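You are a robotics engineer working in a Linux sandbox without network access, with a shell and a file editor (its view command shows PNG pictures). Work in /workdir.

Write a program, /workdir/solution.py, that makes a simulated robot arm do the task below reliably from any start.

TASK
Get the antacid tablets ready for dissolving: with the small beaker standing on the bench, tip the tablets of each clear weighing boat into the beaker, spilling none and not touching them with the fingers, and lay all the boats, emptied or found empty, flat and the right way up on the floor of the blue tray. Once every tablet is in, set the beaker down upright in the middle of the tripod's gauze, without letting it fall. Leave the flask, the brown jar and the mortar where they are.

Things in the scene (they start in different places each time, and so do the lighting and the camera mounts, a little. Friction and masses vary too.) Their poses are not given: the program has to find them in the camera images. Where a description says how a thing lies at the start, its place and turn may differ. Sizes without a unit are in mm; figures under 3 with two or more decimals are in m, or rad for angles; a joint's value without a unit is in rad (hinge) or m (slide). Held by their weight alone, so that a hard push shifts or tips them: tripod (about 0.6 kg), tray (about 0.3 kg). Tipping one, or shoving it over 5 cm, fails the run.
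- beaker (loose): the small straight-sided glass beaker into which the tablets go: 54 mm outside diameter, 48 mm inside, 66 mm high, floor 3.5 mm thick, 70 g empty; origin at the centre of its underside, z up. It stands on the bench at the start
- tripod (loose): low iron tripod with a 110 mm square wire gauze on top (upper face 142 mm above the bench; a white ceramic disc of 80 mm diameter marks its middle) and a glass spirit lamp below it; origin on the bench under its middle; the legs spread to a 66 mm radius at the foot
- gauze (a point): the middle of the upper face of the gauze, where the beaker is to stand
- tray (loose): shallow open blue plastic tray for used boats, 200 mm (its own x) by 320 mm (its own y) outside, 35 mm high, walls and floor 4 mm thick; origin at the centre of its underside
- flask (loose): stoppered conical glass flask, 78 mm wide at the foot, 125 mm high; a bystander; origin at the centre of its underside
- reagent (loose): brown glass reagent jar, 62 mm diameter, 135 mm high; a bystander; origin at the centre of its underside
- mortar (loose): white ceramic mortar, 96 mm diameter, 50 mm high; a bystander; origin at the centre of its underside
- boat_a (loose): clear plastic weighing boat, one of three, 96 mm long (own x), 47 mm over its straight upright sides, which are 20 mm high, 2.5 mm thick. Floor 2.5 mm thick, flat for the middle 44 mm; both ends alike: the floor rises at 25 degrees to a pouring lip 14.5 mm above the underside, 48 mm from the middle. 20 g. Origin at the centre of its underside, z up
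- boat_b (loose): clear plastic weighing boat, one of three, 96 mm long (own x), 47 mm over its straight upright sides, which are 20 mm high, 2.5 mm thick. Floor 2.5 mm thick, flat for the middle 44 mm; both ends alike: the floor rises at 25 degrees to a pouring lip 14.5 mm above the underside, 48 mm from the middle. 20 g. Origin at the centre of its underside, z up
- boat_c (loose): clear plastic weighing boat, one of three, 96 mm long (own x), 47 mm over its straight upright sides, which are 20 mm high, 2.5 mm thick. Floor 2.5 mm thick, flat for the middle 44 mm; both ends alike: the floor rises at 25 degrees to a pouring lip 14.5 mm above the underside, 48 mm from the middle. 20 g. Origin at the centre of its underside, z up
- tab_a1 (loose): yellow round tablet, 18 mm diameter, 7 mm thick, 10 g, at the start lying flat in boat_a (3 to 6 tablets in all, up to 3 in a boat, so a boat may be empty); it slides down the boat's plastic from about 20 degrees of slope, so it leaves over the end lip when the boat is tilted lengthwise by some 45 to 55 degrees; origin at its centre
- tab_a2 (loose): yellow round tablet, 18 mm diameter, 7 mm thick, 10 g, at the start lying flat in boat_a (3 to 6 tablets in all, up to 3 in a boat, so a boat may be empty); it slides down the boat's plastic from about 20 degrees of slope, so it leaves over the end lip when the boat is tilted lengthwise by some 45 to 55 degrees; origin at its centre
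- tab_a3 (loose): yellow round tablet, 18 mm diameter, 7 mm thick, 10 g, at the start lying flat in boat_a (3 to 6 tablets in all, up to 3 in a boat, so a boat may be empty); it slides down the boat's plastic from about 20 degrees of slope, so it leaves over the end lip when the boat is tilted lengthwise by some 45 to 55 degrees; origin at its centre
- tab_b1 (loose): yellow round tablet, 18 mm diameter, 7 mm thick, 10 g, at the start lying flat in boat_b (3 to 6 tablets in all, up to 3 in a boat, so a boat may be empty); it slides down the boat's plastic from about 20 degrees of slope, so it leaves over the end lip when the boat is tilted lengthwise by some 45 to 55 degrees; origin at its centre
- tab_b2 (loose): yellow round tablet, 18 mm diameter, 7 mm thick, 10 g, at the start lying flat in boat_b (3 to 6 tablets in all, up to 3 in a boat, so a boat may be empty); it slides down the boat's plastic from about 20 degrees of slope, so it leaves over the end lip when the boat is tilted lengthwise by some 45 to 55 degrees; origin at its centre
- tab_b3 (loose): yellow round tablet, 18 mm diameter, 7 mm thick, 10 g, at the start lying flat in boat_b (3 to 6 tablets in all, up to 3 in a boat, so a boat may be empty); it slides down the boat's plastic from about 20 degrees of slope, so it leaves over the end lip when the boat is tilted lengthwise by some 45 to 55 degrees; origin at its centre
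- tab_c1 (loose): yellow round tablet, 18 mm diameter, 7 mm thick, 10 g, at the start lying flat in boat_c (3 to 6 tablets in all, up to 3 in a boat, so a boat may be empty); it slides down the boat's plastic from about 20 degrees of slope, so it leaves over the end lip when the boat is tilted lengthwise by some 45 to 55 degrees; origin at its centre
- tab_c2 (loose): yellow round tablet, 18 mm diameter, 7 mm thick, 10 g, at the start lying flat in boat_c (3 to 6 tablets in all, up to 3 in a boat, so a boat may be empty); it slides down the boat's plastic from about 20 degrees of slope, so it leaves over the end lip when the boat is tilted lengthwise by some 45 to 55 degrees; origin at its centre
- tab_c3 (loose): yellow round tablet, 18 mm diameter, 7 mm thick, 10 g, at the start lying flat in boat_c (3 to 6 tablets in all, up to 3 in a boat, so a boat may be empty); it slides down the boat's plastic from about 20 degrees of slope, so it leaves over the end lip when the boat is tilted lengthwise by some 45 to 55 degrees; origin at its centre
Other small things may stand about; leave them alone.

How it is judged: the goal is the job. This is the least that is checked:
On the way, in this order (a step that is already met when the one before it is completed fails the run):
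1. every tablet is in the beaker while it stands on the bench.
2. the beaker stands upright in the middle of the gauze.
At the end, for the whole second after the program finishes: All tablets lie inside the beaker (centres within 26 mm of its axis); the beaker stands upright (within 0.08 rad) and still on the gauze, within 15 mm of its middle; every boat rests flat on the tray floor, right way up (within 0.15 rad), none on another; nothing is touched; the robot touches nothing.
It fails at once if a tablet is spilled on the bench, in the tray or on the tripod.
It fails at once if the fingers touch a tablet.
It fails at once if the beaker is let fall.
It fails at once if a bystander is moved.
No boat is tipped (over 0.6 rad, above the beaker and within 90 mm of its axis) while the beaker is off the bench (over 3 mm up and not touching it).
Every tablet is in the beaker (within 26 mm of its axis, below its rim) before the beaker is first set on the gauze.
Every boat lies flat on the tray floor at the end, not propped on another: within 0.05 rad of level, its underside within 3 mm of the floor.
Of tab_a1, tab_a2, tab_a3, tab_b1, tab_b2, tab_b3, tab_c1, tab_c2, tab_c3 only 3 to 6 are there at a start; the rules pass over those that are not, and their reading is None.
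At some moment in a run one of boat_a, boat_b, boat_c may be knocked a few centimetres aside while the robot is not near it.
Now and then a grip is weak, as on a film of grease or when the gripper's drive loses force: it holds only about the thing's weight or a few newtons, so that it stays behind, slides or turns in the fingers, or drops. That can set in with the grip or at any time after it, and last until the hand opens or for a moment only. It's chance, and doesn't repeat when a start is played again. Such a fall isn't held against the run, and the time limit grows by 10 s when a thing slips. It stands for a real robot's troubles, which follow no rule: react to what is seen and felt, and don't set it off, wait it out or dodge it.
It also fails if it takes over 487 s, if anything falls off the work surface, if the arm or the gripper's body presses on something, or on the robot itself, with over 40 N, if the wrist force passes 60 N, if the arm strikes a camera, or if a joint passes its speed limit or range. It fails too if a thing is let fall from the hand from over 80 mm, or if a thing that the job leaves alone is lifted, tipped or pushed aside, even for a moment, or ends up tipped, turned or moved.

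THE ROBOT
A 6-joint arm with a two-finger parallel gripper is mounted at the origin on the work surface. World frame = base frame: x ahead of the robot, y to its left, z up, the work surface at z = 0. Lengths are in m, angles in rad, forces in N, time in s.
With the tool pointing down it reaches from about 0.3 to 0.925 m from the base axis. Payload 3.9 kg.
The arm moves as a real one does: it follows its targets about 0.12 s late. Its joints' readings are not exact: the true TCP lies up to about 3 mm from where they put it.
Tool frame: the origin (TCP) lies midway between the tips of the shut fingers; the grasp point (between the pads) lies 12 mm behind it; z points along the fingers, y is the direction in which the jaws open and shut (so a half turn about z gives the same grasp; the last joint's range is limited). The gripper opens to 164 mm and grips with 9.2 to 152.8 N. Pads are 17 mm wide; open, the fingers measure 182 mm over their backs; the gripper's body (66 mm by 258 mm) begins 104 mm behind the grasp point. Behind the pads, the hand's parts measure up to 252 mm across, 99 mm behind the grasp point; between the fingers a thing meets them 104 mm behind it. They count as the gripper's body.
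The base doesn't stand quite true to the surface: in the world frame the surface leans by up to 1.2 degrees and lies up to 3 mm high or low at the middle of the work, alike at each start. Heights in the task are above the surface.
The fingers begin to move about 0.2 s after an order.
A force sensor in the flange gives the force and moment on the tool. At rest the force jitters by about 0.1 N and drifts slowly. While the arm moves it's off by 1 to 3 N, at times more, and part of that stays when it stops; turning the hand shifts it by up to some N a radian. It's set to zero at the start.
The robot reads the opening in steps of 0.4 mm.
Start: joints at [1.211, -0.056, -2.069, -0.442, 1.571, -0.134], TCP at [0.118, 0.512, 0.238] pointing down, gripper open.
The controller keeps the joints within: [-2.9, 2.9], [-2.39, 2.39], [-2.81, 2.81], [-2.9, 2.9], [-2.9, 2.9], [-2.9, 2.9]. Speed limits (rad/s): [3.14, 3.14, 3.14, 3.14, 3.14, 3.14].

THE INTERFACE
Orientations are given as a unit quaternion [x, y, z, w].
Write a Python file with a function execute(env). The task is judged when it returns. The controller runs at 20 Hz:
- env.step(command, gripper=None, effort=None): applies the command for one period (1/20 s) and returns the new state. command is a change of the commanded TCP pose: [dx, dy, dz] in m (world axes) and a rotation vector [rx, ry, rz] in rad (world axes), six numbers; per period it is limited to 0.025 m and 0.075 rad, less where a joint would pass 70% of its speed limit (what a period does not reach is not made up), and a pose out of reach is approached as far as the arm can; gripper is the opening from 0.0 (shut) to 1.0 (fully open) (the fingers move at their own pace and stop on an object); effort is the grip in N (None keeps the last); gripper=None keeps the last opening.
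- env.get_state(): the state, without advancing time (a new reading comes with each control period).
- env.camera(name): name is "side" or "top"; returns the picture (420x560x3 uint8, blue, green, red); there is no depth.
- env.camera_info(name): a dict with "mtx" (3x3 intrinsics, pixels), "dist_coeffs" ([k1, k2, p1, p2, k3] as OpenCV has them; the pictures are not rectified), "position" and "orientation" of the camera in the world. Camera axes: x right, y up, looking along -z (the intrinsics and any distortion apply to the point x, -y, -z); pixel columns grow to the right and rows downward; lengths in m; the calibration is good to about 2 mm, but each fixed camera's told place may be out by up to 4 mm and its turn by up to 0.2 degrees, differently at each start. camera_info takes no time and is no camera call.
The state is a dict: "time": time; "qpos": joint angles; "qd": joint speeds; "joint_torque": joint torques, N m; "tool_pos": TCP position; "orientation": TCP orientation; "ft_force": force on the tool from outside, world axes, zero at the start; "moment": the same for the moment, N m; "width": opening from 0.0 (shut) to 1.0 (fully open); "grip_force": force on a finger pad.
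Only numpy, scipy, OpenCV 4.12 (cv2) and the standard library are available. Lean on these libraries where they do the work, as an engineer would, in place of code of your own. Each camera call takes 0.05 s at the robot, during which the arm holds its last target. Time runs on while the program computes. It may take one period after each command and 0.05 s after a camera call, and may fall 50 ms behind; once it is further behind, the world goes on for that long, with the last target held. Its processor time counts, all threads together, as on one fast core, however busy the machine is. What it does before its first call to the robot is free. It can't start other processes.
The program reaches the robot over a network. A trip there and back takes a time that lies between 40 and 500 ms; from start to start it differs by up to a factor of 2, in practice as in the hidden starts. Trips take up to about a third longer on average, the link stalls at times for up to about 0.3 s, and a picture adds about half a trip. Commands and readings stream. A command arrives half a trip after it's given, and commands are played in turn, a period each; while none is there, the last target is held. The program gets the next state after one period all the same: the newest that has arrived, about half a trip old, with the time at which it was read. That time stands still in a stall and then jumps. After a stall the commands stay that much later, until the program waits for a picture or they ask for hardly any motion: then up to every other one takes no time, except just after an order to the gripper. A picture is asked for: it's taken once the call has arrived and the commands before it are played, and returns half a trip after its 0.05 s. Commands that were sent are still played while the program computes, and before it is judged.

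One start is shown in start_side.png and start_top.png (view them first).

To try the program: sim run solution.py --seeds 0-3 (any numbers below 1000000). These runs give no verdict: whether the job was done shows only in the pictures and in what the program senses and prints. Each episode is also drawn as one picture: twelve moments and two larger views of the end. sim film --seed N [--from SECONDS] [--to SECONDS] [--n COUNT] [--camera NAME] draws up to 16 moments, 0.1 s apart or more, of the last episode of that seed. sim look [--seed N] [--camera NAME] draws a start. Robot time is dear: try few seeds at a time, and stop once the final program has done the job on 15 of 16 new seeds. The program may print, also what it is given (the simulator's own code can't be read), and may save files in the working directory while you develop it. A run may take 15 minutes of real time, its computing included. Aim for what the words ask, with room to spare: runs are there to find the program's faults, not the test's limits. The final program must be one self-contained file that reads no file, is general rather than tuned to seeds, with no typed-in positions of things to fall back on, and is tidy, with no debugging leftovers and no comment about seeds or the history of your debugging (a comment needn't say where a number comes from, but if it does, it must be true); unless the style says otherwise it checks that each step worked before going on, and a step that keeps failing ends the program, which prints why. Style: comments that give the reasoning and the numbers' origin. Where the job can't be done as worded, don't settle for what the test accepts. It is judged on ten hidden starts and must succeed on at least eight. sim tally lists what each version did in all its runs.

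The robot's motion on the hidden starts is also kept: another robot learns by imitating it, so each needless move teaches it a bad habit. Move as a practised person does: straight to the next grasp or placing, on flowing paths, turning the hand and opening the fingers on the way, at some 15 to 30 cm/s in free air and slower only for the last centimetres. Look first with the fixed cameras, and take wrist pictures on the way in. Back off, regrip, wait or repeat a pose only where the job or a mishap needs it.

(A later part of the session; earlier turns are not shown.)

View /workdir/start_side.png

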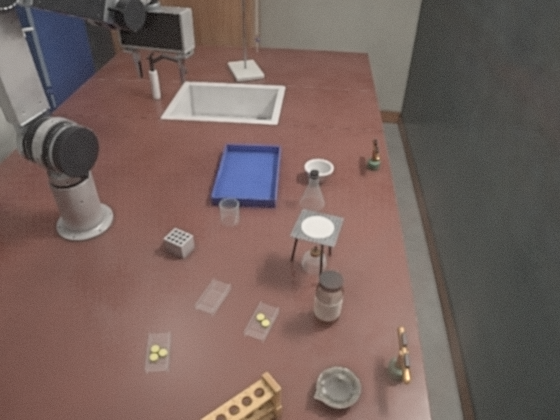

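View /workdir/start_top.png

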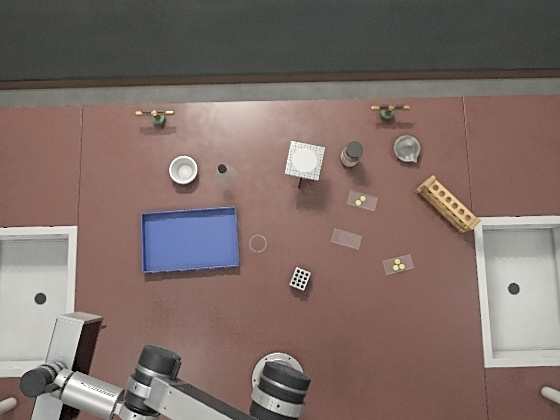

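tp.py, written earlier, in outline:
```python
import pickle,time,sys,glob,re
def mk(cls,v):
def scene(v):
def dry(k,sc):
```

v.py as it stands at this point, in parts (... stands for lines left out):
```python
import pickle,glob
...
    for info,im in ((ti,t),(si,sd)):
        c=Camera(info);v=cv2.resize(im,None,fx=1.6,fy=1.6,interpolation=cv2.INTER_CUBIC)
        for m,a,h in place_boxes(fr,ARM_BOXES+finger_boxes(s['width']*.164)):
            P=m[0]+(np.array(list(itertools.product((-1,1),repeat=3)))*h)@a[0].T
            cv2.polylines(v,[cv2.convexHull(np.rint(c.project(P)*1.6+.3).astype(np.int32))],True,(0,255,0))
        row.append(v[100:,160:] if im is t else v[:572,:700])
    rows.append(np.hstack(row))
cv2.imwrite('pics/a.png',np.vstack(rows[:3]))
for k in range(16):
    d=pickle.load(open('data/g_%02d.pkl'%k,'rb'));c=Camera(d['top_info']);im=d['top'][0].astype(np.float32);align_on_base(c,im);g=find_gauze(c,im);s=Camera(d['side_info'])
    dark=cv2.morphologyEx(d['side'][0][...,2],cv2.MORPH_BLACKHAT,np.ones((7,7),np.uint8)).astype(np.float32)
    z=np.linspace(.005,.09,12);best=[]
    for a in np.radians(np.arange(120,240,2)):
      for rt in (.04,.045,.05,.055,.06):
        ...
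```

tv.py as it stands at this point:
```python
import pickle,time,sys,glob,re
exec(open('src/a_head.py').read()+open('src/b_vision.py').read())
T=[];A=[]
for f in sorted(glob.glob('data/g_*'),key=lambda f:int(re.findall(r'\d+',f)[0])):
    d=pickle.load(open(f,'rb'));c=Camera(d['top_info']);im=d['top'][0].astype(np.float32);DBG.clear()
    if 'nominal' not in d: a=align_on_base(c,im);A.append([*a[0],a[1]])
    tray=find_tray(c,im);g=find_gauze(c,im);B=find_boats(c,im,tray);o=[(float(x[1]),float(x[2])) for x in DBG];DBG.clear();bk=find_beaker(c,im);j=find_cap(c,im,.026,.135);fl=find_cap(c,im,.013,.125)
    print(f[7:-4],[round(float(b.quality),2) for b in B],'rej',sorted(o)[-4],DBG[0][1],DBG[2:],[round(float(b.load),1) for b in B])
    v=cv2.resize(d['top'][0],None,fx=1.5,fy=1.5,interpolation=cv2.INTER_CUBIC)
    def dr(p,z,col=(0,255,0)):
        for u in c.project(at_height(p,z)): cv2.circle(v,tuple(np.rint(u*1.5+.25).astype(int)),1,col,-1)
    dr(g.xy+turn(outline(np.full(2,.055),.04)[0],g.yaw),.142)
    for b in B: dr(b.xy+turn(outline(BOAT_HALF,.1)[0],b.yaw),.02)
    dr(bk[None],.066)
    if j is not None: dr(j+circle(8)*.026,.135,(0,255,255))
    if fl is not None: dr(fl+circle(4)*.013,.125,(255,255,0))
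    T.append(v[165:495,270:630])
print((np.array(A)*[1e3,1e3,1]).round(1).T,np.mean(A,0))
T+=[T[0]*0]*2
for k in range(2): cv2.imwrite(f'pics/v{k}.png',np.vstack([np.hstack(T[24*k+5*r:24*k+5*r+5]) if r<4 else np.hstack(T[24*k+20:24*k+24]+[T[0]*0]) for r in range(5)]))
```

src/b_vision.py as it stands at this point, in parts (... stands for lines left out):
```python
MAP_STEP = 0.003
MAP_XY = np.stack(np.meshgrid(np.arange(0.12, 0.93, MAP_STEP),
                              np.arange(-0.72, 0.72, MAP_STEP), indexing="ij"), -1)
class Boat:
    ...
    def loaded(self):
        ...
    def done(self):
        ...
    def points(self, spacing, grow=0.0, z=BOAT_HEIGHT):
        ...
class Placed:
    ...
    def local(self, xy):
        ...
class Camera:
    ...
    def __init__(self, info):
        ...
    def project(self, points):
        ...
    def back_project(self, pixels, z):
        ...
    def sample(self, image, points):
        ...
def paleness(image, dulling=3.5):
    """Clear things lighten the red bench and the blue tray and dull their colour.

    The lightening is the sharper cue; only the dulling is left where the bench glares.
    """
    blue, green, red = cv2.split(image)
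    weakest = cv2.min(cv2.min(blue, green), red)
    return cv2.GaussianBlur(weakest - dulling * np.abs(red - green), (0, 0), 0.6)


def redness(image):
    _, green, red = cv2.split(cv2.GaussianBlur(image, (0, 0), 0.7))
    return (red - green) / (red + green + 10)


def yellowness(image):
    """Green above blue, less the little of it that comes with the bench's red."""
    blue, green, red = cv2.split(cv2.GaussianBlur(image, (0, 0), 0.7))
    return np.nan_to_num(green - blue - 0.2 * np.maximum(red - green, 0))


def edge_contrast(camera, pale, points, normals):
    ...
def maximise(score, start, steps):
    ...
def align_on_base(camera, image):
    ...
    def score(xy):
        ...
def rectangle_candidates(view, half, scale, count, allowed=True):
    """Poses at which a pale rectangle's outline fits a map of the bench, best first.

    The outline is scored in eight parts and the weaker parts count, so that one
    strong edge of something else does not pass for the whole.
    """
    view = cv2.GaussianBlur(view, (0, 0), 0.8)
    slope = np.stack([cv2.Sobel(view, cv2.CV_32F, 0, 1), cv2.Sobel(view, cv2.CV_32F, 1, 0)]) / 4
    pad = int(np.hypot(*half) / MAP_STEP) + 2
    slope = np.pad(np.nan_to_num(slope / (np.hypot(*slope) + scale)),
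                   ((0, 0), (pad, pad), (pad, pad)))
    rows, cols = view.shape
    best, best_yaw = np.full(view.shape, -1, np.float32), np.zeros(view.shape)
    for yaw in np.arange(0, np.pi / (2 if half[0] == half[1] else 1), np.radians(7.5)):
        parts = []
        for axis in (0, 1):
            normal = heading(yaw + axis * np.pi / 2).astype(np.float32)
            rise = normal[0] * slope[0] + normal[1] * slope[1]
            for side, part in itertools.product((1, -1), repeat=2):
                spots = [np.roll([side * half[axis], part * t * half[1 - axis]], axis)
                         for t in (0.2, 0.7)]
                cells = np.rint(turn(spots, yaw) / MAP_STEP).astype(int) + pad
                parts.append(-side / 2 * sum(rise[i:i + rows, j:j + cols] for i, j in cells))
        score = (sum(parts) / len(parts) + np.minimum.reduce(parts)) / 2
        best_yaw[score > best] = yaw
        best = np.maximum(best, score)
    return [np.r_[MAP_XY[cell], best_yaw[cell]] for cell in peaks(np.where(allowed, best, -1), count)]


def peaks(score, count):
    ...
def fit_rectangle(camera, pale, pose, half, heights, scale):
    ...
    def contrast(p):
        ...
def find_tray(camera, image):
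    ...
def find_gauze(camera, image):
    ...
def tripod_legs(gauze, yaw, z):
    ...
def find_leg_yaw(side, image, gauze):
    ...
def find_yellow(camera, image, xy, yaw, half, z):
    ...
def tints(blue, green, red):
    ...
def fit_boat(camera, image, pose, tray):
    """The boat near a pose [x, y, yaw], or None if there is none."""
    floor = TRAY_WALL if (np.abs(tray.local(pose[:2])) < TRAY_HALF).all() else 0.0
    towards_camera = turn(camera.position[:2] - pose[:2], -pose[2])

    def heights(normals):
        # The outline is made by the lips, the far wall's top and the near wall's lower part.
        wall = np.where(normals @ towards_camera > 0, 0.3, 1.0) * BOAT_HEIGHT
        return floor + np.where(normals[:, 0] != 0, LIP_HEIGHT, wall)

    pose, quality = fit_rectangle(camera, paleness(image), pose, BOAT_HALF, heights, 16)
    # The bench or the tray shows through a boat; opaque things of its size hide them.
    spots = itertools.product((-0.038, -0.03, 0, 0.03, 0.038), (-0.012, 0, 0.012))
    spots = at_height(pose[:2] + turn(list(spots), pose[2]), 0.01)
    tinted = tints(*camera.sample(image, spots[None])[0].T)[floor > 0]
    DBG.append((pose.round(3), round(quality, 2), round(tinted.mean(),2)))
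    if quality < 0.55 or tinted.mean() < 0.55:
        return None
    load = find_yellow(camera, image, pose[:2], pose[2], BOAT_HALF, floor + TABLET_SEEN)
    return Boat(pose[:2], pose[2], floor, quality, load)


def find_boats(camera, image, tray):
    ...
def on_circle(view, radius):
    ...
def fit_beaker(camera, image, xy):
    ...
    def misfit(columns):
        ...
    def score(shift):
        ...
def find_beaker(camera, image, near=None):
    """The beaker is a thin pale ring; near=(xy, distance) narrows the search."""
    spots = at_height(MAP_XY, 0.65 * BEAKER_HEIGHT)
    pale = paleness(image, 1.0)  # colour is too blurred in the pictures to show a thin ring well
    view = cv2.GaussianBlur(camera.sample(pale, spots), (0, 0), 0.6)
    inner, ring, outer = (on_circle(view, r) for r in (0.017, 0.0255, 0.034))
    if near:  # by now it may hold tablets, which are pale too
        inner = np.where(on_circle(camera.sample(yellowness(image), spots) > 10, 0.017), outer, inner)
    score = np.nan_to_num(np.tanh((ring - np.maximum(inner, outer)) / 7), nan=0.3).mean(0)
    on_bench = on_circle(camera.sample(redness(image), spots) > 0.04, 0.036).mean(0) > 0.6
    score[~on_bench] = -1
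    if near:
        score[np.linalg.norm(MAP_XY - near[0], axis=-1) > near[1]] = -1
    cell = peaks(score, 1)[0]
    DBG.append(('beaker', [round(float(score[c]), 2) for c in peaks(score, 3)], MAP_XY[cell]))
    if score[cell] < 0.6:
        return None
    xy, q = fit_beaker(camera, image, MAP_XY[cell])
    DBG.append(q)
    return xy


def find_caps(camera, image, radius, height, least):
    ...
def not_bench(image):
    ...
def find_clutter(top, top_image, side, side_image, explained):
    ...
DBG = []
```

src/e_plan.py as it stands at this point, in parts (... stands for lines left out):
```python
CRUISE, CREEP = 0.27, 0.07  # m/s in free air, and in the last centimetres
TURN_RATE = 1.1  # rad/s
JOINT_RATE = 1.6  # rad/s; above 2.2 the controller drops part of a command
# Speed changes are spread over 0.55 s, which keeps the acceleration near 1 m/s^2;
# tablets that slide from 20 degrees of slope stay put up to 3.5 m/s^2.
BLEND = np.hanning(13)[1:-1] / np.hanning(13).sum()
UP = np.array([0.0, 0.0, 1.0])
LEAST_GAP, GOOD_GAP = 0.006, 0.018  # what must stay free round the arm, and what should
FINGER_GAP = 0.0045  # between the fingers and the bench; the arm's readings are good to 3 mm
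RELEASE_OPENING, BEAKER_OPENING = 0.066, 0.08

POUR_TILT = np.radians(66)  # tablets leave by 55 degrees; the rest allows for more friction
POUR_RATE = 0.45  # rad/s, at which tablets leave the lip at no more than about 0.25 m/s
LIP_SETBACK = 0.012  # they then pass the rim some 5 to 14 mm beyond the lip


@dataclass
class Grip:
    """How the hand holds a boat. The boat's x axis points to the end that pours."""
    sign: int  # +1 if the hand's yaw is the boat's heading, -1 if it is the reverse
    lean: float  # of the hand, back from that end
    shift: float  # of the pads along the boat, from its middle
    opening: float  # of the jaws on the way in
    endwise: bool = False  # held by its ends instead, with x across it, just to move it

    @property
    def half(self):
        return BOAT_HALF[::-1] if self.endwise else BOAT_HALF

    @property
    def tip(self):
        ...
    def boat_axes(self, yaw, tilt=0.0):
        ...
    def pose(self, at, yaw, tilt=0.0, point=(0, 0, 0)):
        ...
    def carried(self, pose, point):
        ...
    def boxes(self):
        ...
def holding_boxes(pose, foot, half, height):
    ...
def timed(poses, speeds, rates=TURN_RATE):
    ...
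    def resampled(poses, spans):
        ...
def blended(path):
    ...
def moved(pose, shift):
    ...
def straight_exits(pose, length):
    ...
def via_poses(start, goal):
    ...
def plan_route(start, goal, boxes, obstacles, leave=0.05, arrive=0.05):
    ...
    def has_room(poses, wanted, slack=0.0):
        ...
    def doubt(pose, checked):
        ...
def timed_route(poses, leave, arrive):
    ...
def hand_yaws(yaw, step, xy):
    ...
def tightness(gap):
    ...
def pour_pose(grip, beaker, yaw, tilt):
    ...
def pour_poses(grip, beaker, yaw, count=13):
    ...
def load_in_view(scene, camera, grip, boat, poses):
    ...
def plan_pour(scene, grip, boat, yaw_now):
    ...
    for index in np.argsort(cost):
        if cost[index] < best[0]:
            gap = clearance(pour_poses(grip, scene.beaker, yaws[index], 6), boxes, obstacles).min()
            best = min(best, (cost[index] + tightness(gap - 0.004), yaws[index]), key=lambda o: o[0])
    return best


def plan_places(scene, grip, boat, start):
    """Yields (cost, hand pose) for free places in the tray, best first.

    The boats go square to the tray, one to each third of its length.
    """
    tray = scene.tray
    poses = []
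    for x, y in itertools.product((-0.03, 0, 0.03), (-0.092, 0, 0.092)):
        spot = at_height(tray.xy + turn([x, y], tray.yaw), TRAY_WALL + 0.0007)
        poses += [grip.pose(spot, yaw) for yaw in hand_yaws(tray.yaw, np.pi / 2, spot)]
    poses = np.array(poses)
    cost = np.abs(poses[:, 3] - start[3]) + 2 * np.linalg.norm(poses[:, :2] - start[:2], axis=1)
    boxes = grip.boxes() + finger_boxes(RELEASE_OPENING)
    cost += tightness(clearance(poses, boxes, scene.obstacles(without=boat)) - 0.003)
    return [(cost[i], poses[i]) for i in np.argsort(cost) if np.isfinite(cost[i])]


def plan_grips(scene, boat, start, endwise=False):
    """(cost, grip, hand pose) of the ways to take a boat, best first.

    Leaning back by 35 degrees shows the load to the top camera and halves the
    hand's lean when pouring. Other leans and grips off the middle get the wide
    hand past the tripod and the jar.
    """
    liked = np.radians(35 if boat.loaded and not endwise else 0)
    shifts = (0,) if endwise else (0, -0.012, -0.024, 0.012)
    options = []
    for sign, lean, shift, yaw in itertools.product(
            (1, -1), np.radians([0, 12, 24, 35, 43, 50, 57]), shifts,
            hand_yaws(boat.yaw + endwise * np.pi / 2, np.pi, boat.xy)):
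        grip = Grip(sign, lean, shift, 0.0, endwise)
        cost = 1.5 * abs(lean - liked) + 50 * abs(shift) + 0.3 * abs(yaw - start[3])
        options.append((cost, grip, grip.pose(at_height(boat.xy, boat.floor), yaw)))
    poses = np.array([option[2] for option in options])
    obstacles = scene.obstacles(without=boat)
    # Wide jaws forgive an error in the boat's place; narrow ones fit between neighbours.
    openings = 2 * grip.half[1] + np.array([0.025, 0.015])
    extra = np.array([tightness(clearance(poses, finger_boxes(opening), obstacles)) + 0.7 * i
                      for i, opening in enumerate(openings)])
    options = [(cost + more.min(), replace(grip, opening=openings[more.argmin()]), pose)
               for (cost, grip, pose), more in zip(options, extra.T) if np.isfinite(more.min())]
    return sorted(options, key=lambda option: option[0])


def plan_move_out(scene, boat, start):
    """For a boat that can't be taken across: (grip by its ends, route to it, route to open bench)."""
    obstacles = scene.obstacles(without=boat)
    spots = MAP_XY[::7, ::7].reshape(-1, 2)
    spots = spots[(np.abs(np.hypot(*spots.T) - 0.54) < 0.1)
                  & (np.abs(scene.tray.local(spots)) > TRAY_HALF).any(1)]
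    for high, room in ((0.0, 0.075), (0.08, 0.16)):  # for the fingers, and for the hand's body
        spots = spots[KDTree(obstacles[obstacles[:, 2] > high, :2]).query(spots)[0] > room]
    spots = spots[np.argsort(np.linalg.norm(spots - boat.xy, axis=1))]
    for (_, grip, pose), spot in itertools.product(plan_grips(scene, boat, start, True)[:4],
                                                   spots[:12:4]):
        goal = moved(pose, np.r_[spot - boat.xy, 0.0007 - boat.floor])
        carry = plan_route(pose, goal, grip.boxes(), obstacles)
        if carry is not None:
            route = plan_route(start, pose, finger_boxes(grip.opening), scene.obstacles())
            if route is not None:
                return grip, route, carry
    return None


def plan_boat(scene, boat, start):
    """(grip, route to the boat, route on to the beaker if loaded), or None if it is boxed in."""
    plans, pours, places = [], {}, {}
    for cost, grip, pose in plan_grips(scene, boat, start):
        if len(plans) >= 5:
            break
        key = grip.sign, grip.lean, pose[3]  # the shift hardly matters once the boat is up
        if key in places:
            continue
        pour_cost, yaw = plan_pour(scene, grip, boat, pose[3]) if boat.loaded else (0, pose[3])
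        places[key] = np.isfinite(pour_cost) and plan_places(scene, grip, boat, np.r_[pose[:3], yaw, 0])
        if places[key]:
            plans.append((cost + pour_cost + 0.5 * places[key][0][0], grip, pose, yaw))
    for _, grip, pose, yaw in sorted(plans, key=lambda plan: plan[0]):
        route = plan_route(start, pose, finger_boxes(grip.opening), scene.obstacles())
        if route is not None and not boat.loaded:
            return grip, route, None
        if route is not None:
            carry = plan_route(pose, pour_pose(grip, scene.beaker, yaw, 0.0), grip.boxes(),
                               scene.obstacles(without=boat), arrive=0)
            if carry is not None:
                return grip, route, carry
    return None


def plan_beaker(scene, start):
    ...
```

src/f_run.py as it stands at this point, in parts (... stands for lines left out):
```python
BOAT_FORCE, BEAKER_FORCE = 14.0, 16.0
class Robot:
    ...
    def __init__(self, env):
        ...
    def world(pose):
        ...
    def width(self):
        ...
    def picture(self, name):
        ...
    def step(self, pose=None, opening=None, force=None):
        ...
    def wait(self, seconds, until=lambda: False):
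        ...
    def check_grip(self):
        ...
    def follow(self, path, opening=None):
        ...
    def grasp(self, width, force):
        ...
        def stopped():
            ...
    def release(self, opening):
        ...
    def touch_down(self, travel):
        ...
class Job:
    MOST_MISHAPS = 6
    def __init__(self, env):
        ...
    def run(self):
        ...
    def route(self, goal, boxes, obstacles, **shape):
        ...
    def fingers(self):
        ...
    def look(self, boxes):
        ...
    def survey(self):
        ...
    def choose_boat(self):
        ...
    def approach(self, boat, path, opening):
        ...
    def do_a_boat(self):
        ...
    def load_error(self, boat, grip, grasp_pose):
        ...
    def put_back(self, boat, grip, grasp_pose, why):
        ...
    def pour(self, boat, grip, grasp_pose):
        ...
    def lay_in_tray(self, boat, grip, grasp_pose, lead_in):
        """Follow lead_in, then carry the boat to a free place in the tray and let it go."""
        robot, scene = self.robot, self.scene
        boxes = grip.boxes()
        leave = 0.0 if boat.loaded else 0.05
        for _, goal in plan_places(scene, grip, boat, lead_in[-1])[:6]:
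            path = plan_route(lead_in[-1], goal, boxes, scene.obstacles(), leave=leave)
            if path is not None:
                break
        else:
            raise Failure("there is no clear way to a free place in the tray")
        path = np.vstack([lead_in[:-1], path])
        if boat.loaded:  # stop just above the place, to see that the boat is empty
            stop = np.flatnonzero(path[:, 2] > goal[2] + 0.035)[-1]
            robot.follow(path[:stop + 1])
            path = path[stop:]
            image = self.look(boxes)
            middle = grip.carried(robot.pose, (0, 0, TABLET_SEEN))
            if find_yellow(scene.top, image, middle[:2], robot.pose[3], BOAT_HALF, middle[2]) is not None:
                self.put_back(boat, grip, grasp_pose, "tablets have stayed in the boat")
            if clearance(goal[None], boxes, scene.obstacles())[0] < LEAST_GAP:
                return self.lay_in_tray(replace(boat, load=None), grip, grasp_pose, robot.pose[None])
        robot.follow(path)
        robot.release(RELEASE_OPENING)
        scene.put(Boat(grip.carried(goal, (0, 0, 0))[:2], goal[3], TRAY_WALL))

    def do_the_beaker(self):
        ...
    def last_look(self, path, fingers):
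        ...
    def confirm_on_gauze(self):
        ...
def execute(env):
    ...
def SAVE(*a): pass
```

```bash
cd /workdir; cat > v.py <<'E'
from tp import *
import tp
for k in ('07','15','112'):
    sc=scene(S[k]);pose=START
    while True:
        j=mk(Job,dict(scene=sc,robot=mk(Robot,dict(pose=pose))));boat,grip,path,carry=j.choose_boat()
        if grip.endwise:break
        sc.pick(boat);lead=path[-1] if carry is None else carry[-1]
        goal=plan_places(sc,grip,boat,lead)[0][1];sc.put(Boat(grip.carried(goal,(0,0,0))[:2],goal[3],TRAY_WALL));pose=goal
    print(k,pose,'gauze',sc.gauze.xy,clearance(pose[None],finger_boxes(.072),sc.obstacles())*1e3,clearance(straight_exits(pose,.05),finger_boxes(.072),sc.obstacles())*1e3)
    for c,g,p in plan_grips(sc,boat,pose)[:4]:
        print(c,p,plan_route(pose,p,finger_boxes(.072),sc.obstacles()) is not None,plan_pour(sc,g,boat,p[3]),len(plan_places(sc,g,boat,p)))
sc=scene(S['103']);b=[b for b in sc.boats if b.xy[0]>.6][0];print(b,sc.gauze,len(plan_grips(sc,b,START,True)))
d=pickle.load(open('data/g_02.pkl','rb'));sc=scene(S['02']);im=sc.without_gauze(d['top'][0].astype(np.float32));DBG.clear();find_boats(sc.top,im,sc.tray);print(DBG)
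DBG.clear();fit_boat(sc.top,im,np.array([.55,-.19,-.75]),sc.tray);print(DBG)
p=paleness(im)[170:250,280:370];cv2.imwrite('pics/a.png',cv2.resize(np.clip(np.nan_to_num(p)*2+100,0,255).astype(np.uint8),None,fx=8,fy=8,interpolation=0))
E
timeout 300 python3 v.py
```

View /workdir/pics/a.png

```text
07 [0.59 0.27 0.01 1.49 0.42] gauze [ 0.7  -0.08] [12.5] [18.02 20.   20.   20.   16.22 20.   20.   20.  ]
0.12947427554752608 [ 0.38 -0.37  0.01  1.92 -0.61] True (np.float64(0.08936285420380874), np.float64(1.832595714594046)) 0
0.41745360212659033 [ 0.38 -0.37  0.01  1.92 -0.42] True (np.float64(0.6129616298021077), np.float64(1.308996938995747)) 0
0.7294742755475261 [ 0.38 -0.38  0.01  1.92 -0.61] True (np.float64(0.08936285420380874), np.float64(1.832595714594046)) 0
0.7316128674855698 [ 0.38 -0.37  0.01  1.92 -0.21] True (np.float64(1.8129616298021076), np.float64(1.308996938995747)) 0
15 [ 0.49  0.36  0.01 -1.7   0.42] gauze [0.7 0. ] [12.5] [18.02 20.   20.   20.   16.22 20.   20.   20.  ]
0.2467919831307546 [ 0.51 -0.3   0.01 -2.53  0.61] True (np.float64(1.2186346873168792), np.float64(-1.308996938995747)) 0
0.2467919831307546 [ 0.51 -0.3   0.01 -2.53 -0.61] True (np.float64(1.3332365239194308), np.float64(-2.0943951023931953)) 0
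0.4562314933700743 [ 0.51 -0.3   0.01 -2.53  0.75] True (np.float64(0.9568352995177296), np.float64(-1.5707963267948966)) 0
0.4562314933700743 [ 0.51 -0.3   0.01 -2.53 -0.75] True (np.float64(1.5950359117185804), np.float64(-1.832595714594046)) 0
112 [ 0.54  0.4   0.01 -1.72  0.61] gauze [ 0.66 -0.01] [12.5] [18.16 20.   20.   20.   15.06 20.   20.   20.  ]
0.041842384991117455 [ 0.32 -0.36  0.01 -1.58  0.61] True (np.float64(0.0070045696394798185), np.float64(-1.5707963267948966)) 0
0.041842384991117455 [ 0.32 -0.35  0.01 -1.58 -0.61] True (np.float64(0.9070045696394798), np.float64(-1.5707963267948966)) 0
0.25128189523043715 [ 0.32 -0.35  0.01 -1.58 -0.75] True (np.float64(0.9070045696394798), np.float64(-1.5707963267948966)) 0
0.32982171157018175 [ 0.32 -0.36  0.01 -1.58  0.42] True (np.float64(0.0070045696394798185), np.float64(-1.5707963267948966)) 0
Boat(xy=array([ 0.63, -0.25]), yaw=np.float64(2.109741144458908), floor=0.0, quality=np.float32(0.9999992), load=None) Placed(xy=array([ 0.71, -0.16]), yaw=np.float64(0.182134849448563)) 16
[(array([ 0.3 , -0.35,  1.33]), np.float32(1.0), np.float64(0.93)), ('yel', 1, 36), (array([ 0.48, -0.34,  0.09]), np.float32(1.0), np.float64(0.93)), ('yel', 1, 35), (array([ 0.81, -0.33,  2.31]), np.float32(0.55), np.float64(0.6)), ('yel', 1, 6), (array([0.75, 0.2 , 3.12]), np.float32(0.61), np.float64(0.93)), ('yel', 1, 3), (array([ 0.32, -0.09,  0.65]), np.float32(0.51), np.float64(0.67)), (array([0.54, 0.64, 0.03]), np.float32(0.57), np.float64(1.0)), ('yel', 2, 3), (array([0.75, 0.23, 1.21]), np.float32(0.31), np.float64(0.87))]
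[(array([ 0.54, -0.19, -0.67]), np.float32(1.0), np.float64(1.0)), ('yel', 1, 27)]
```

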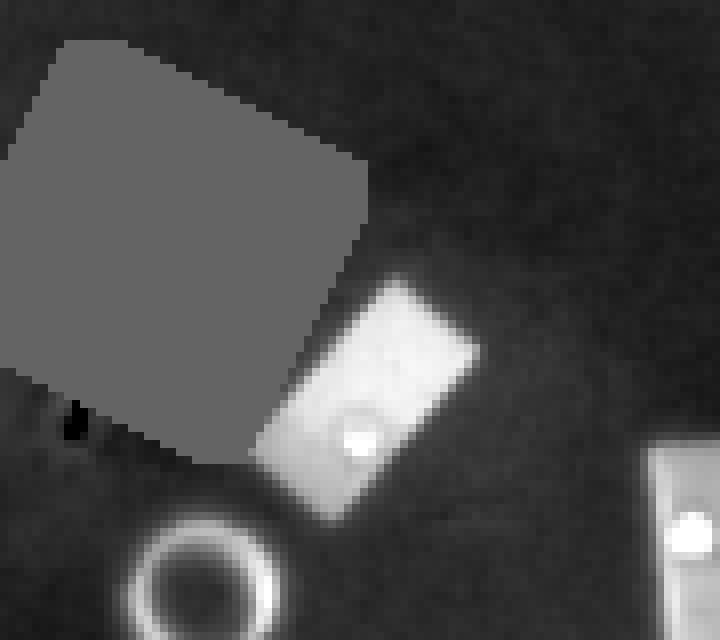

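```bash
cd /workdir; python3 - <<'E'
s=open('src/b_vision.py').read()
s=s.replace("np.abs(red - green), (0, 0), 0.6)","np.abs(red - green), (3, 3), 0.6)").replace("view = cv2.GaussianBlur(view, (0, 0), 0.8)","view = cv2.GaussianBlur(view, (3, 3), 0.8)").replace("camera.sample(pale, spots), (0, 0), 0.6)","camera.sample(pale, spots), (3, 3), 0.6)").replace("cv2.GaussianBlur(image, (0, 0), 0.7)","cv2.GaussianBlur(image, (3, 3), 0.7)")
a=s.index("    slope = np.pad(");b=s.index("    rows, cols = view")
s=s[:a]+"    slope = np.pad(slope / (np.hypot(*slope) + scale), ((0, 0), (pad, pad), (pad, pad)))\n    hidden = np.isnan(slope).any(0)\n    slope[:, hidden] = 0\n    hidden = np.float32(0.3) * hidden  # what can't be seen is given the benefit of the doubt\n"+s[b:]
s=s.replace('''            for side, part in itertools.product((1, -1), repeat=2):
''','''            inwards = {1: hidden - rise, -1: hidden + rise}
            for side, part in itertools.product((1, -1), repeat=2):
''').replace("parts.append(-side / 2 * sum(rise[i:i + rows, j:j + cols] for i, j in cells))","parts.append(sum(inwards[side][i:i + rows, j:j + cols] for i, j in cells) / 2)")
s=s.replace("    if quality < 0.55 or tinted","    if quality < 0.7 or tinted")
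open('src/b_vision.py','w').write(s)
s=open('src/e_plan.py').read()
a=s.index("def plan_places");b=s.index("def plan_grips")
s=s[:a]+'''def plan_places(scene, grip, boat, start):
    """(cost, hand pose) of the free places in the tray, best first.

    The boats go square to the tray, and into its corners or ends for choice,
    which leaves room for the others.
    """
    tray = scene.tray
    poses, cost = [], []
    for x, y in itertools.product((-0.04, 0, 0.04), (-0.1, -0.085, -0.04, 0, 0.04, 0.085, 0.1)):
        spot = at_height(tray.xy + turn([x, y], tray.yaw), TRAY_WALL + SET_DOWN_GAP)
        for yaw in hand_yaws(tray.yaw, np.pi / 2, spot):
            lengthwise = (abs(np.sin(yaw - tray.yaw)) > 0.5) != grip.endwise
            poses.append(grip.pose(spot, yaw))
            cost.append(0.8 * (abs(y) < 0.08) + 0.5 * (lengthwise == (x == 0)))
    poses = np.array(poses)
    cost += np.abs(poses[:, 3] - start[3]) + 2 * np.linalg.norm(poses[:, :2] - start[:2], axis=1)
    boxes = grip.boxes() + finger_boxes(grip.release_opening)
    cost += tightness(clearance(poses, boxes, scene.obstacles(without=boat)) - 0.002)
    return [(cost[i], poses[i]) for i in np.argsort(cost) if np.isfinite(cost[i])]


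'''+s[b:]
s=s.replace("RELEASE_OPENING, BEAKER_OPENING = 0.066, 0.08","SET_DOWN_GAP = 0.0007  # under a boat as it is let go\nBEAKER_OPENING = 0.08")
s=s.replace("    @property\n    def tip","    @property\n    def release_opening(self):\n        return 2 * self.half[1] + 0.017\n\n    @property\n    def tip").replace("0.0007 - boat.floor","SET_DOWN_GAP - boat.floor")
s=s.replace("    for cost, grip, pose in plan_grips(scene, boat, start):","    grips = plan_grips(scene, boat, start)\n    if not grips and not boat.loaded:\n        grips = plan_grips(scene, boat, start, endwise=True)\n    for cost, grip, pose in grips:")
s=s.replace("with x across it, just to move it","with x across it; no good for pouring")
s=s.replace("    spots = spots[np.argsort(np.linalg.norm(spots - boat.xy, axis=1))]\n","    distance = np.linalg.norm(spots - boat.xy, axis=1)\n    spots = spots[np.argsort(distance)][np.sort(distance) > 0.04]\n")
s=s.replace('''    for (_, grip, pose), spot in itertools.product(plan_grips(scene, boat, start, True)[:4],
                                                   spots[:12:4]):
        goal = moved(pose, np.r_[spot - boat.xy, SET_DOWN_GAP - boat.floor])
        carry = plan_route(pose, goal, grip.boxes(), obstacles)
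''','''    for _, grip, pose in plan_grips(scene, boat, start, endwise=True)[:6]:
        goals = np.array([moved(pose, np.r_[spot - boat.xy, SET_DOWN_GAP - boat.floor])
                          for spot in spots]).reshape(-1, 5)
        goals = goals[clearance(goals, finger_boxes(grip.opening), obstacles) > GOOD_GAP]
        carry = plan_route(pose, goals[0], grip.boxes(), obstacles) if len(goals) else None
''')
open('src/e_plan.py','w').write(s)
s=open('src/f_run.py').read()
s=s.replace("        if grip.endwise:\n","        if grip.endwise and carry is not None:\n")
s=s.replace('''        robot.release(RELEASE_OPENING)
        scene.put(Boat(grip.carried(goal, (0, 0, 0))[:2], goal[3], TRAY_WALL))''','''        robot.release(grip.release_opening)
        yaw = goal[3] + grip.endwise * np.pi / 2
        scene.put(Boat(grip.carried(goal, (0, 0, 0))[:2], yaw, TRAY_WALL))''').replace("RELEASE_OPENING","0.066")
open('src/f_run.py','w').write(s)
s=open('tp.py').read().replace("if grip.endwise:","if grip.endwise and carry is not None:").replace("goal[3],TRAY_WALL","goal[3]+grip.endwise*np.pi/2,TRAY_WALL")
open('tp.py','w').write(s)
E
python3 ts.py | awk '{print $1,$4,$5,$6,$7,$8}' | tr '\n' ';'; echo; OMP_NUM_THREADS=1 OPENBLAS_NUM_THREADS=1 timeout 600 python3 -u tp.py > tp.out; grep -E "^(02|07|15|103|112)|FAIL|END" tp.out
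cat > build.sh <<'E'
cat src/[a-f]_*.py > solution.py
cat solution.py - > dev.py <<'P'

import pickle, os
_S=[]
def SAVE(*a): _S.append(a[:1]+(np.nan_to_num(a[1]).astype(np.uint8),)+a[2:])
_ex=execute
def execute(env):
    L=[]
    class W:
        def __getattr__(s,n): return getattr(env,n)
        def step(s,*a,**k):
            r=env.step(*a,**k);L.append((a,k,r));return r
    try: _ex(W())
    finally:
        k=len(os.listdir('/workdir/logs'));name='/workdir/logs/%03d_%d.pkl'%(k,abs(env.camera_info('top')['position'][1])*1e5)
        pickle.dump((_S,L,env.camera_info('top'),env.camera_info('side')),open(name,'wb'));print(name)
P
E
mkdir -p logs; sh build.sh; sim run dev.py --seeds 0
```

```text
00 [1.0, 1.0, 1.0] [0.73 0.66];01 [1.0, 1.0, 1.0] [0.82 0.44];02 [1.0, 1.0, 1.0] [0.61 0.58];03 [1.0, 1.0, 1.0] [0.68 0.48];04 [1.0, 1.0, 1.0] [0.77 0.48];05 [1.0, 1.0, 1.0] [0.81 0.71];06 [1.0, 1.0, 1.0] [0.84 0.6;07 [1.0, 1.0, 1.0] [0.5 0.48];08 [1.0, 1.0, 1.0] [0.8 0.55];09 [1.0, 1.0, 1.0] [0.71 0.63];10 [1.0, 1.0, 1.0] [0.88 0.46];11 [1.0, 1.0, 1.0] [0.49 0.48];12 [1.0, 1.0, 1.0] [0.72 0.66];13 [1.0, 1.0, 1.0] [0.6 0.54];14 [1.0, 1.0, 1.0] [0.86 0.85];15 [1.0, 1.0, 0.94] [0.57 0.5;100 [1.0, 1.0, 1.0] [0.75 0.37];101 [1.0, 1.0, 1.0] [0.82 0.5;102 [1.0, 1.0, 0.97] [0.67 0.62];103 [1.0, 1.0, 1.0] [0.85 0.34];104 [1.0, 1.0, 0.99] [0.9 0.61];105 [1.0, 1.0, 1.0] [0.83] [[0.89,;106 [1.0, 1.0, 1.0] [0.72 0.59];107 [1.0, 1.0, 1.0] [0.82 0.5;108 [1.0, 1.0, 1.0] [0.52 0.32];109 [1.0, 1.0, 1.0] [0.79 0.56];110 [1.0, 0.98, 0.95] [0.76 0.58];111 [1.0, 1.0, 1.0] [0.85 0.56];112 [1.0, 1.0, 1.0] [0.48 0.44];113 [1.0, 1.0, 1.0] [0.67 0.35];114 [1.0, 1.0, 1.0] [0.65 0.56];115 [1.0, 1.0, 1.0] [0.76 0.46];116 [1.0, 1.0, 1.0] [0.8 0.29];117 [1.0, 1.0, 1.0] [0.52 0.5;118 [1.0, 1.0, 1.0] [0.81] [[0.96,;119 [1.0, 1.0, 1.0] [0.81 0.61];120 [1.0, 1.0, 1.0] [0.75 0.57];121 [1.0, 1.0, 1.0] [0.45 0.45];122 [1.0, 1.0, 1.0] [0.48 0.31];123 [1.0, 1.0, 1.0] [0.86 0.4;124 [1.0, 0.99, 0.94] [0.81 0.61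];125 [1.0, 1.0, 1.0] [0.8 0.37];126 [1.0, 1.0, 1.0] [0.56 0.35];127 [1.0, 1.0, 1.0] [0.56 0.5;128 [1.0, 1.0, 1.0] [0.76 0.64];129 [1.0, 1.0, 1.0] [0.81 0.59];
02 [l43 s0 g14 T  y-0.7>-1.3>-1.7 z0.17 T7.9 c0.7+0.2 dq0.07] [l35 s0 g20 TS y-3.1>-1.8>-1.7 z0.11 T6.0 c0.7+0.1 dq0.05] [l35 s0 g20 T  y-1.8>-1.8>-1.7 z0.15 T6.0 c0.9+0.2 dq0.06] B[-2.62  0.  ] c0.2
07 [l24 s0 g20 T  y2.1>2.1>1.5 z0.16 T6.8 c0.5+0.1 dq0.07] [l35 s0 g20 T  y0.8>0.8>-0.1 z0.14 T6.7 c0.6+0.1 dq0.08] [l35 s0 g20 TS y-1.2>-1.3>-1.7 z0.12 T7.0 c0.6+0.1 dq0.07] B[-1.05  0.  ] c0.1
15 [l24 s0 g20 TS y-0.3>-1.0>-0.1 z0.12 T7.0 c0.6+0.1 dq0.08] [l43 s0 g20 TS y0.6>1.6>1.4 z0.15 T6.7 c0.7+0.1 dq0.08] ENDWISE [ 0.04 -0.01] c1.4 ENDWISE [ 0.   -0.04] c1.3 ENDWISE [-0.04  0.  ] c1.0 FAIL there is no clear wa[(array([ 0.39, -0.38]), 86)]
103 [l24 s0 g20 TS y0.7>1.3>1.7 z0.10 T6.3 c0.5+0.1 dq0.03] [l0 s0 g20    y0.5>0.5>0.1 z0.16 T7.0 c0.9+0.1 dq0.04] FAIL there is no room for[(array([ 0.63, -0.25]), 0)]
112 [l0 s0 g20    y0.6>0.6>-0.1 z0.16 T6.7 c0.3+0.2 dq0.04] [l35 s0 g15 TS y-1.2>-1.3>-1.7 z0.13 T7.4 c0.6+0.1 dq0.07] [l35 s0 g20 TS y-1.6>-1.6>-1.7 z0.15 T8.8 c0.6+0.1 dq0.08] B[-0.79  0.  ] c0.1
seed 0: ran (116.01 s, 1.45 s of it while the program computed)
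  peaks (forces smoothed over 0.04 s; joint_speed as a share of its limit): {'wrist_N': 3.77, 'joint_speed': 0.27}
  printed:
    t=1.1 boat [ 0.526 -0.205] loaded=True lean 35 shift 0 open 0.072 end False yaw 1.40 pour 1.57
      look at 0.06 m top
       refit [ 0.53 -0.2 ] (array([-0.2, -0. ]), 1.0, True)
       refit [ 0.65 -0.3 ] (array([0., 0.]), 1.0, False)
       refit [ 0.45 -0.44] (array([0., 0.]), 1.0, True)
      grasp t=8.2 w=47.0 F=14.0
       refit [ 0.65 -0.3 ] (array([-0.2,  0.3]), 1.0, False)
       refit [ 0.45 -0.44] (array([0., 0.]), 1.0, True)
      load top [ 2.  -3.9]
      load side None
      error None
    15 s: the boat has shifted in the fingers; looking again
       refit [ 0.65 -0.3 ] (array([ 0., -0.]), 1.0, False)
       refit [ 0.45 -0.44] (array([ 0., -0.]), 1.0, True)
       refit [ 0.53 -0.2 ] (array([ 2.2, -0.2]), 1.0, True)
      beaker refit [ 0.3 -0.2] 0.54
    t=18.7 boat [ 0.528 -0.205] loaded=True lean 35 shift 0 open 0.072 end False yaw 1.40 pour 1.57
      look at 0.05 m side
      side check [0.6 0.2]
      grasp t=24.0 w=47.0 F=14.0
       refit [ 0.65 -0.3 ] (array([-0.,  0.]), 1.0, False)
       refit [ 0.45 -0.44] (array([0., 0.]), 1.0, True)
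      load top [ 2.9 -4.2]
      load side None
      error None
    31 s: the boat has shifted in the fingers; looking again
       refit [ 0.65 -0.3 ] (array([0., 0.]), 1.0, False)
       refit [ 0.45 -0.44] (array([0., 0.]), 1.0, True)
       refit [ 0.53 -0.2 ] (array([ 2. , -0.1]), 1.0, True)
      beaker refit [ 0.3 -0.3] 0.53
    t=34.7 boat [ 0.53  -0.205] loaded=True lean 35 shift 0 open 0.072 end False yaw 1.41 pour 1.57
      look at 0.05 m side
      side check [0.3 0.3]
      grasp t=40.1 w=47.0 F=14.0
       refit [ 0.65 -0.3 ] (array([-0.,  0.]), 1.0, False)
       refit [ 0.45 -0.44] (array([-0.,  0.]), 1.0, True)
      load top [ 2.7 -3.8]
      load side None
      error None
    47 s: the boat has shifted in the fingers; looking again
       refit [ 0.65 -0.3 ] (array([0., 0.]), 1.0, False)
       refit [ 0.45 -0.44] (array([-13.5,   2.1]), 1.0, True)
       refit [ 0.53 -0.2 ] (array([ 2.1, -0.1]), 1.0, True)
      beaker refit [ 0.4 -0.3] 0.53
    t=50.5 boat [ 0.532 -0.205] loaded=True lean 35 shift 0 open 0.072 end False yaw 1.42 pour 1.57
      look at 0.05 m side
      side check [0.4 0.1]
      grasp t=55.9 w=47.0 F=14.0
       refit [ 0.65 -0.3 ] (array([ 0.1, -0.2]), 1.0, False)
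       refit [ 0.44 -0.43] (array([-0.1,  0.2]), 1.0, True)
      load top [ 3.  -3.8]
      load side None
      error None
    62 s: the boat has shifted in the fingers; looking again
       refit [ 0.65 -0.3 ] (array([0., 0.]), 1.0, False)
       refit [ 0.44 -0.43] (array([ 0., -0.]), 1.0, True)
       refit [ 0.53 -0.21] (array([ 2. , -0.3]), 1.0, True)
      beaker refit [-0.2 -0.3] 0.54
    t=66.4 boat [ 0.534 -0.205] loaded=True lean 35 shift 0 open 0.072 end False yaw 1.42 pour 1.57
      look at 0.05 m side
      side check [0.4 0.1]
      grasp t=71.8 w=47.0 F=14.0
       refit [ 0.65 -0.3 ] (array([-0., -0.]), 1.0, False)
       refit [ 0.44 -0.43] (array([-0.,  0.]), 1.0, True)
      load top [ 2.9 -3.8]
      load side None
      error None
    78 s: the boat has shifted in the fingers; looking again
       refit [ 0.65 -0.3 ] (array([0., 0.]), 1.0, False)
       refit [ 0.44 -0.43] (array([0., 0.]), 1.0, True)
       refit [ 0.53 -0.21] (array([ 2.1, -0.1]), 1.0, True)
      beaker refit [ 0.2 -0.2] 0.55
    t=82.5 boat [ 0.536 -0.205] loaded=True lean 35 shift 0 open 0.072 end False yaw 1.42 pour 1.57
      look at 0.05 m side
      side check [0.2 0.3]
      grasp t=87.9 w=47.0 F=14.0
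       refit [ 0.65 -0.3 ] (array([0., 0.]), 1.0, False)
       refit [ 0.44 -0.43] (array([0., 0.]), 1.0, True)
      load top [ 2.9 -3.8]
      load side None
      error None
    94 s: the boat has shifted in the fingers; looking again
       refit [ 0.65 -0.3 ] (array([0., 0.]), 1.0, False)
       refit [ 0.44 -0.43] (array([0., 0.]), 1.0, True)
       refit [ 0.54 -0.21] (array([ 2. , -0.1]), 1.0, True)
      beaker refit [-0.3 -0.3] 0.53
    t=98.6 boat [ 0.538 -0.205] loaded=True lean 35 shift 0 open 0.072 end False yaw 1.43 pour 1.57
      look at 0.05 m side
      side check [0.4 0. ]
      grasp t=104.0 w=47.0 F=14.0
       refit [ 0.65 -0.3 ] (array([0., 0.]), 1.0, False)
       refit [ 0.44 -0.43] (array([0., 0.]), 1.0, True)
      load top [ 1.8 -4.5]
      load side None
      error None
    110 s: the boat has shifted in the fingers; looking again
       refit [ 0.65 -0.3 ] (array([0., 0.]), 1.0, False)
       refit [ 0.44 -0.43] (array([0., 0.]), 1.0, True)
       refit [ 0.54 -0.21] (array([2.1, 0. ]), 1.0, True)
      beaker refit [-0.2 -0.3] 0.52
    Stopped: too many steps went wrong.
    /workdir/logs/000_2082.pkl
seed 0 drawn, picture: /workdir/pics/film_21_0.png
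1 run
```

```bash
cd /workdir; cat > show.py <<'E'
import pickle,sys,glob
exec(''.join(open(f).read() for f in sorted(glob.glob('src/[a-c]_*.py'))))
f=sorted(glob.glob('logs/%s*'%sys.argv[1]))[-1];S,L,ti,si=pickle.load(open(f,'rb'));T=[]
idx=[int(a) for a in sys.argv[2:]] or range(len(S))
for i in idx:
    n,im,pose=S[i];c=Camera(ti if n=='top' else si);u=c.project(pose[:3])
    t=cv2.resize(cv2.getRectSubPix(im,(100,100),tuple(u.round())),None,fx=4,fy=4,interpolation=cv2.INTER_CUBIC);cv2.putText(t,str(i),(5,20),0,.7,(0,255,0),2);T.append(t)
T+=[T[0]*0]*(-len(T)%4);cv2.imwrite('pics/a.png',np.vstack([np.hstack(T[k:k+4]) for k in range(0,len(T),4)]))
E
python3 show.py 000 0 1 2 3
```

View /workdir/pics/a.png

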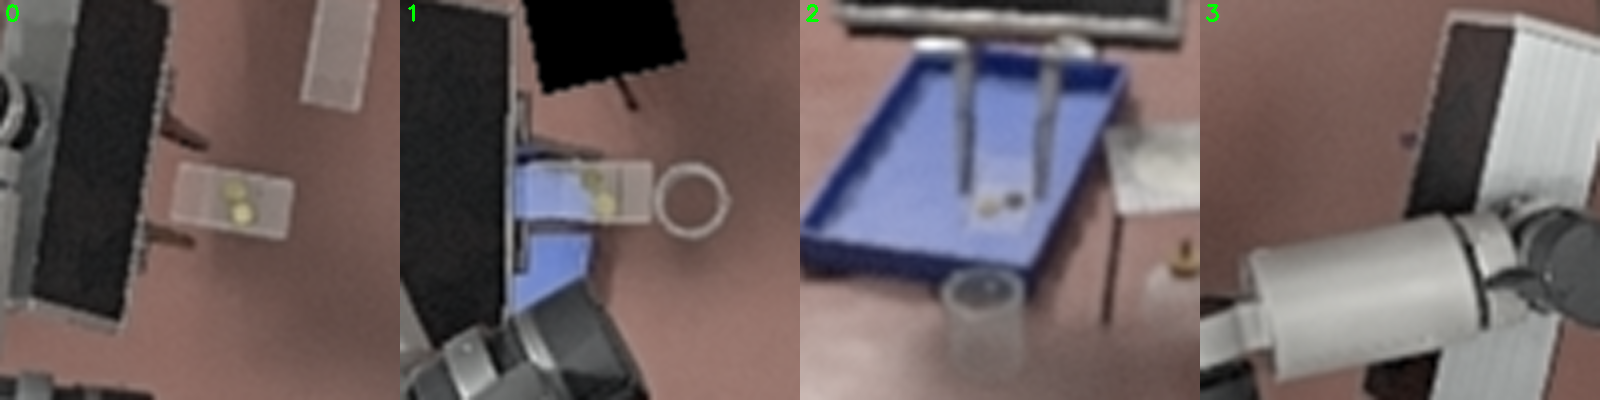

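```bash
cd /workdir; cat > v.py <<'E'
import pickle,sys,glob
exec(''.join(open(f).read() for f in sorted(glob.glob('src/[a-c]_*.py'))))
np.set_printoptions(suppress=True,linewidth=200,precision=0)
S,L,ti,si=pickle.load(open(glob.glob('logs/000*')[0],'rb'))
for i in (1,2):
    n,im,pose=S[i];c=Camera(ti if n=='top' else si);u=c.project(pose[:3]).round().astype(int)
    im=im.astype(np.float32);print(yellowness(im)[u[1]-7:u[1]+8,u[0]-12:u[0]+12].astype(int))
print([(round(r['time'],2),round(r['width']*164,1),round(r['grip_force'],1)) for a,k,r in L if 6.8<r['time']<8.6])
E
python3 v.py
cat > v2.py <<'E'
from tp import *
for k in ('15','103'):
    sc=scene(S[k]);pose=START
    for n in range(2):
        j=mk(Job,dict(scene=sc,robot=mk(Robot,dict(pose=pose))));boat,grip,path,carry=j.choose_boat()
        sc.pick(boat);lead=path[-1] if carry is None else pour_poses(grip,sc.beaker,carry[-1,3])[2]
        goal=plan_places(sc,grip,boat,lead)[0][1];sc.put(Boat(grip.carried(goal,(0,0,0))[:2],goal[3],TRAY_WALL));pose=goal
    boat=[b for b in sc.boats if not b.done][0]
    print(k,pose,[(sc.tray.local(b.xy)*1e3,b.yaw-sc.tray.yaw) for b in sc.boats])
    for c,g,p in (plan_grips(sc,boat,pose) or plan_grips(sc,boat,pose,True))[:6]:
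        print(c,p,plan_route(pose,p,finger_boxes(g.opening),sc.obstacles()) is not None,len(plan_places(sc,g,boat,p)))
E
python3 v2.py
```

```text
[[-24 -21 -19 -17 -14 -10  -5   0   7  13  15  14  12   8   5   3   3   2   2   2   2   2   2   2]
 [-32 -30 -27 -25 -22 -17 -10  -1   8  15  19  19  15  11   7   4   3   2   2   2   2   2   2   2]
 [-38 -36 -34 -32 -28 -23 -15  -5   6  15  21  21  17  12   8   5   3   3   2   2   2   2   2   2]
 [-42 -40 -39 -37 -34 -29 -21 -10   1  11  18  20  18  14  10   7   4   4   3   3   2   2   2   2]
 [-45 -43 -42 -40 -38 -34 -27 -18  -6   4  13  17  18  16  13   9   6   5   4   3   2   2   2   2]
 [-46 -45 -44 -42 -41 -37 -32 -25 -15  -3   7  14  19  19  17  13   9   6   5   3   3   2   2   3]
 [-47 -46 -45 -43 -42 -39 -36 -30 -22 -10   1  13  21  24  22  18  12   8   5   4   3   2   2   2]
 [-47 -46 -45 -44 -43 -41 -38 -34 -26 -15  -1  12  23  28  27  22  15  10   6   4   3   3   2   2]
 [-47 -46 -45 -44 -42 -41 -39 -35 -28 -17  -2  12  24  29  29  24  17  11   6   4   3   3   2   2]
 [-45 -44 -43 -42 -41 -40 -38 -35 -29 -18  -4  10  21  27  27  22  16  10   6   4   3   3   2   3]
 [-40 -40 -39 -38 -37 -36 -35 -32 -27 -18  -6   6  17  22  22  18  13   9   6   4   3   3   3   3]
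 [-32 -32 -32 -31 -31 -30 -30 -28 -23 -16  -7   2  11  15  16  13  10   7   5   3   3   3   3   2]
 [-24 -24 -24 -24 -24 -24 -23 -22 -19 -14  -8   0   5   9   9   8   6   5   3   3   3   3   2   2]
 [-18 -18 -19 -19 -19 -19 -19 -18 -16 -13  -8  -3   1   4   5   4   3   3   2   2   3   3   2   2]
 [-18 -18 -19 -20 -20 -20 -20 -19 -17 -14 -10  -5  -1   0   1   2   2   2   2   2   2   2   2   2]]
[[-43 -36 -30 -25 -24 -25 -29 -32 -35 -37 -39 -40 -41 -41 -41 -41 -41 -40 -37 -34 -28 -23 -21 -24]
 [-43 -36 -30 -25 -23 -25 -28 -31 -33 -35 -37 -38 -39 -39 -39 -39 -39 -38 -36 -32 -27 -23 -21 -24]
 [-43 -37 -30 -25 -23 -24 -26 -29 -32 -34 -35 -36 -36 -36 -37 -36 -36 -36 -33 -30 -26 -22 -21 -24]
 [-43 -37 -31 -25 -23 -23 -25 -27 -29 -31 -32 -32 -33 -33 -33 -32 -32 -31 -30 -27 -24 -21 -21 -25]
 [-44 -38 -32 -27 -23 -23 -24 -25 -25 -26 -27 -28 -28 -27 -27 -27 -26 -26 -25 -24 -22 -20 -21 -26]
 [-45 -40 -35 -29 -25 -23 -21 -21 -20 -20 -20 -21 -22 -21 -21 -20 -19 -20 -21 -21 -21 -21 -23 -28]
 [-46 -42 -37 -31 -26 -22 -18 -15 -13 -12 -13 -14 -15 -15 -14 -14 -14 -15 -17 -19 -21 -24 -27 -31]
 [-47 -43 -39 -33 -27 -22 -16 -10  -6  -4  -5  -8 -10 -11 -10 -10 -10 -12 -15 -19 -23 -27 -31 -35]
 [-48 -44 -40 -35 -28 -21 -14  -7  -2   0  -1  -4  -8 -10 -10 -10 -11 -13 -16 -21 -26 -30 -34 -38]
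 [-48 -45 -41 -35 -29 -22 -15  -7  -2   0  -1  -5 -10 -13 -14 -14 -14 -16 -20 -24 -29 -34 -38 -41]
 [-48 -45 -41 -36 -31 -24 -17 -11  -6  -5  -6 -10 -15 -18 -19 -20 -20 -21 -24 -28 -32 -37 -40 -43]
 [-47 -45 -41 -37 -32 -27 -22 -17 -14 -12 -14 -17 -21 -24 -25 -25 -25 -26 -28 -31 -35 -40 -42 -43]
 [-47 -45 -42 -38 -34 -31 -27 -24 -22 -21 -22 -24 -26 -28 -29 -29 -29 -30 -31 -34 -38 -41 -43 -43]
 [-47 -45 -42 -39 -36 -34 -32 -31 -29 -29 -30 -30 -31 -32 -33 -33 -32 -33 -34 -36 -39 -42 -43 -42]
 [-47 -45 -43 -40 -39 -37 -37 -36 -35 -35 -35 -35 -36 -36 -36 -35 -35 -35 -37 -39 -41 -43 -42 -40]]
[(6.83, 72.0, 0.0), (6.89, 72.0, 0.0), (6.94, 72.0, 0.0), (6.99, 72.0, 0.0), (7.04, 72.0, 0.0), (7.09, 72.0, 0.0), (7.15, 72.0, 0.0), (7.19, 72.0, 0.0), (7.23, 72.0, 0.0), (7.28, 72.0, 0.0), (7.34, 72.0, 0.0), (7.39, 72.0, 0.0), (7.45, 72.0, 0.0), (7.47, 72.0, 0.0), (7.54, 72.0, 0.0), (7.59, 72.0, 0.0), (7.64, 72.0, 0.0), (7.7, 72.0, 0.0), (7.74, 72.0, 0.0), (7.79, 72.0, 0.0), (7.84, 72.0, 0.0), (7.9, 69.7, 0.0), (7.94, 65.0, 0.0), (7.98, 59.3, 0.0), (8.04, 51.2, 0.2), (8.1, 47.0, 14.0), (8.13, 47.0, 14.0), (8.2, 47.0, 14.0), (8.25, 47.0, 14.0), (8.3, 47.0, 14.0), (8.34, 47.0, 14.0), (8.38, 47.0, 14.0), (8.45, 47.0, 14.0), (8.49, 47.0, 14.0), (8.55, 47.0, 14.0)]
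15 [ 0.5   0.44  0.01  1.44 -0.75] [(array([  5.28, 696.95]), np.float64(-1.4201315450108534)), (array([-0., 85.]), np.float64(-3.141592653589793)), (array([ -0., -85.]), np.float64(-1.5707963267948966))]
0.045199434535212954 [ 0.39 -0.33  0.    1.59  0.  ] True 0
0.045199434535212954 [ 0.39 -0.33  0.    1.59 -0.  ] True 0
0.3593586998941923 [ 0.39 -0.33  0.01  1.59  0.21] True 0
0.3593586998941923 [ 0.39 -0.33  0.01  1.59 -0.21] True 0
0.6451994345352129 [ 0.39 -0.34  0.    1.59  0.  ] True 0
0.6451994345352129 [ 0.39 -0.32  0.    1.59  0.  ] True 0
103 [0.54 0.43 0.01 0.13 0.  ] [(array([   3.9 , -602.08]), np.float64(1.9837715193364232)), (array([-40., -85.]), np.float64(1.5707963267948966)), (array([ 0., 85.]), np.float64(-2.7755575615628914e-17))]
0.4380518231214374 [ 0.63 -0.25  0.01  0.54  0.21] False 3
0.7522110884804167 [ 0.63 -0.25  0.01  0.54  0.42] False 3
0.8869121612927444 [ 0.63 -0.25  0.    0.54  0.  ] False 3
0.8869121612927444 [ 0.63 -0.25  0.    0.54 -0.  ] False 3
1.0401904150594812 [ 0.64 -0.25  0.01  0.54  0.61] False 3
1.1327445036734591 [ 0.63 -0.25  0.01 -2.6  -0.21] False 3
```

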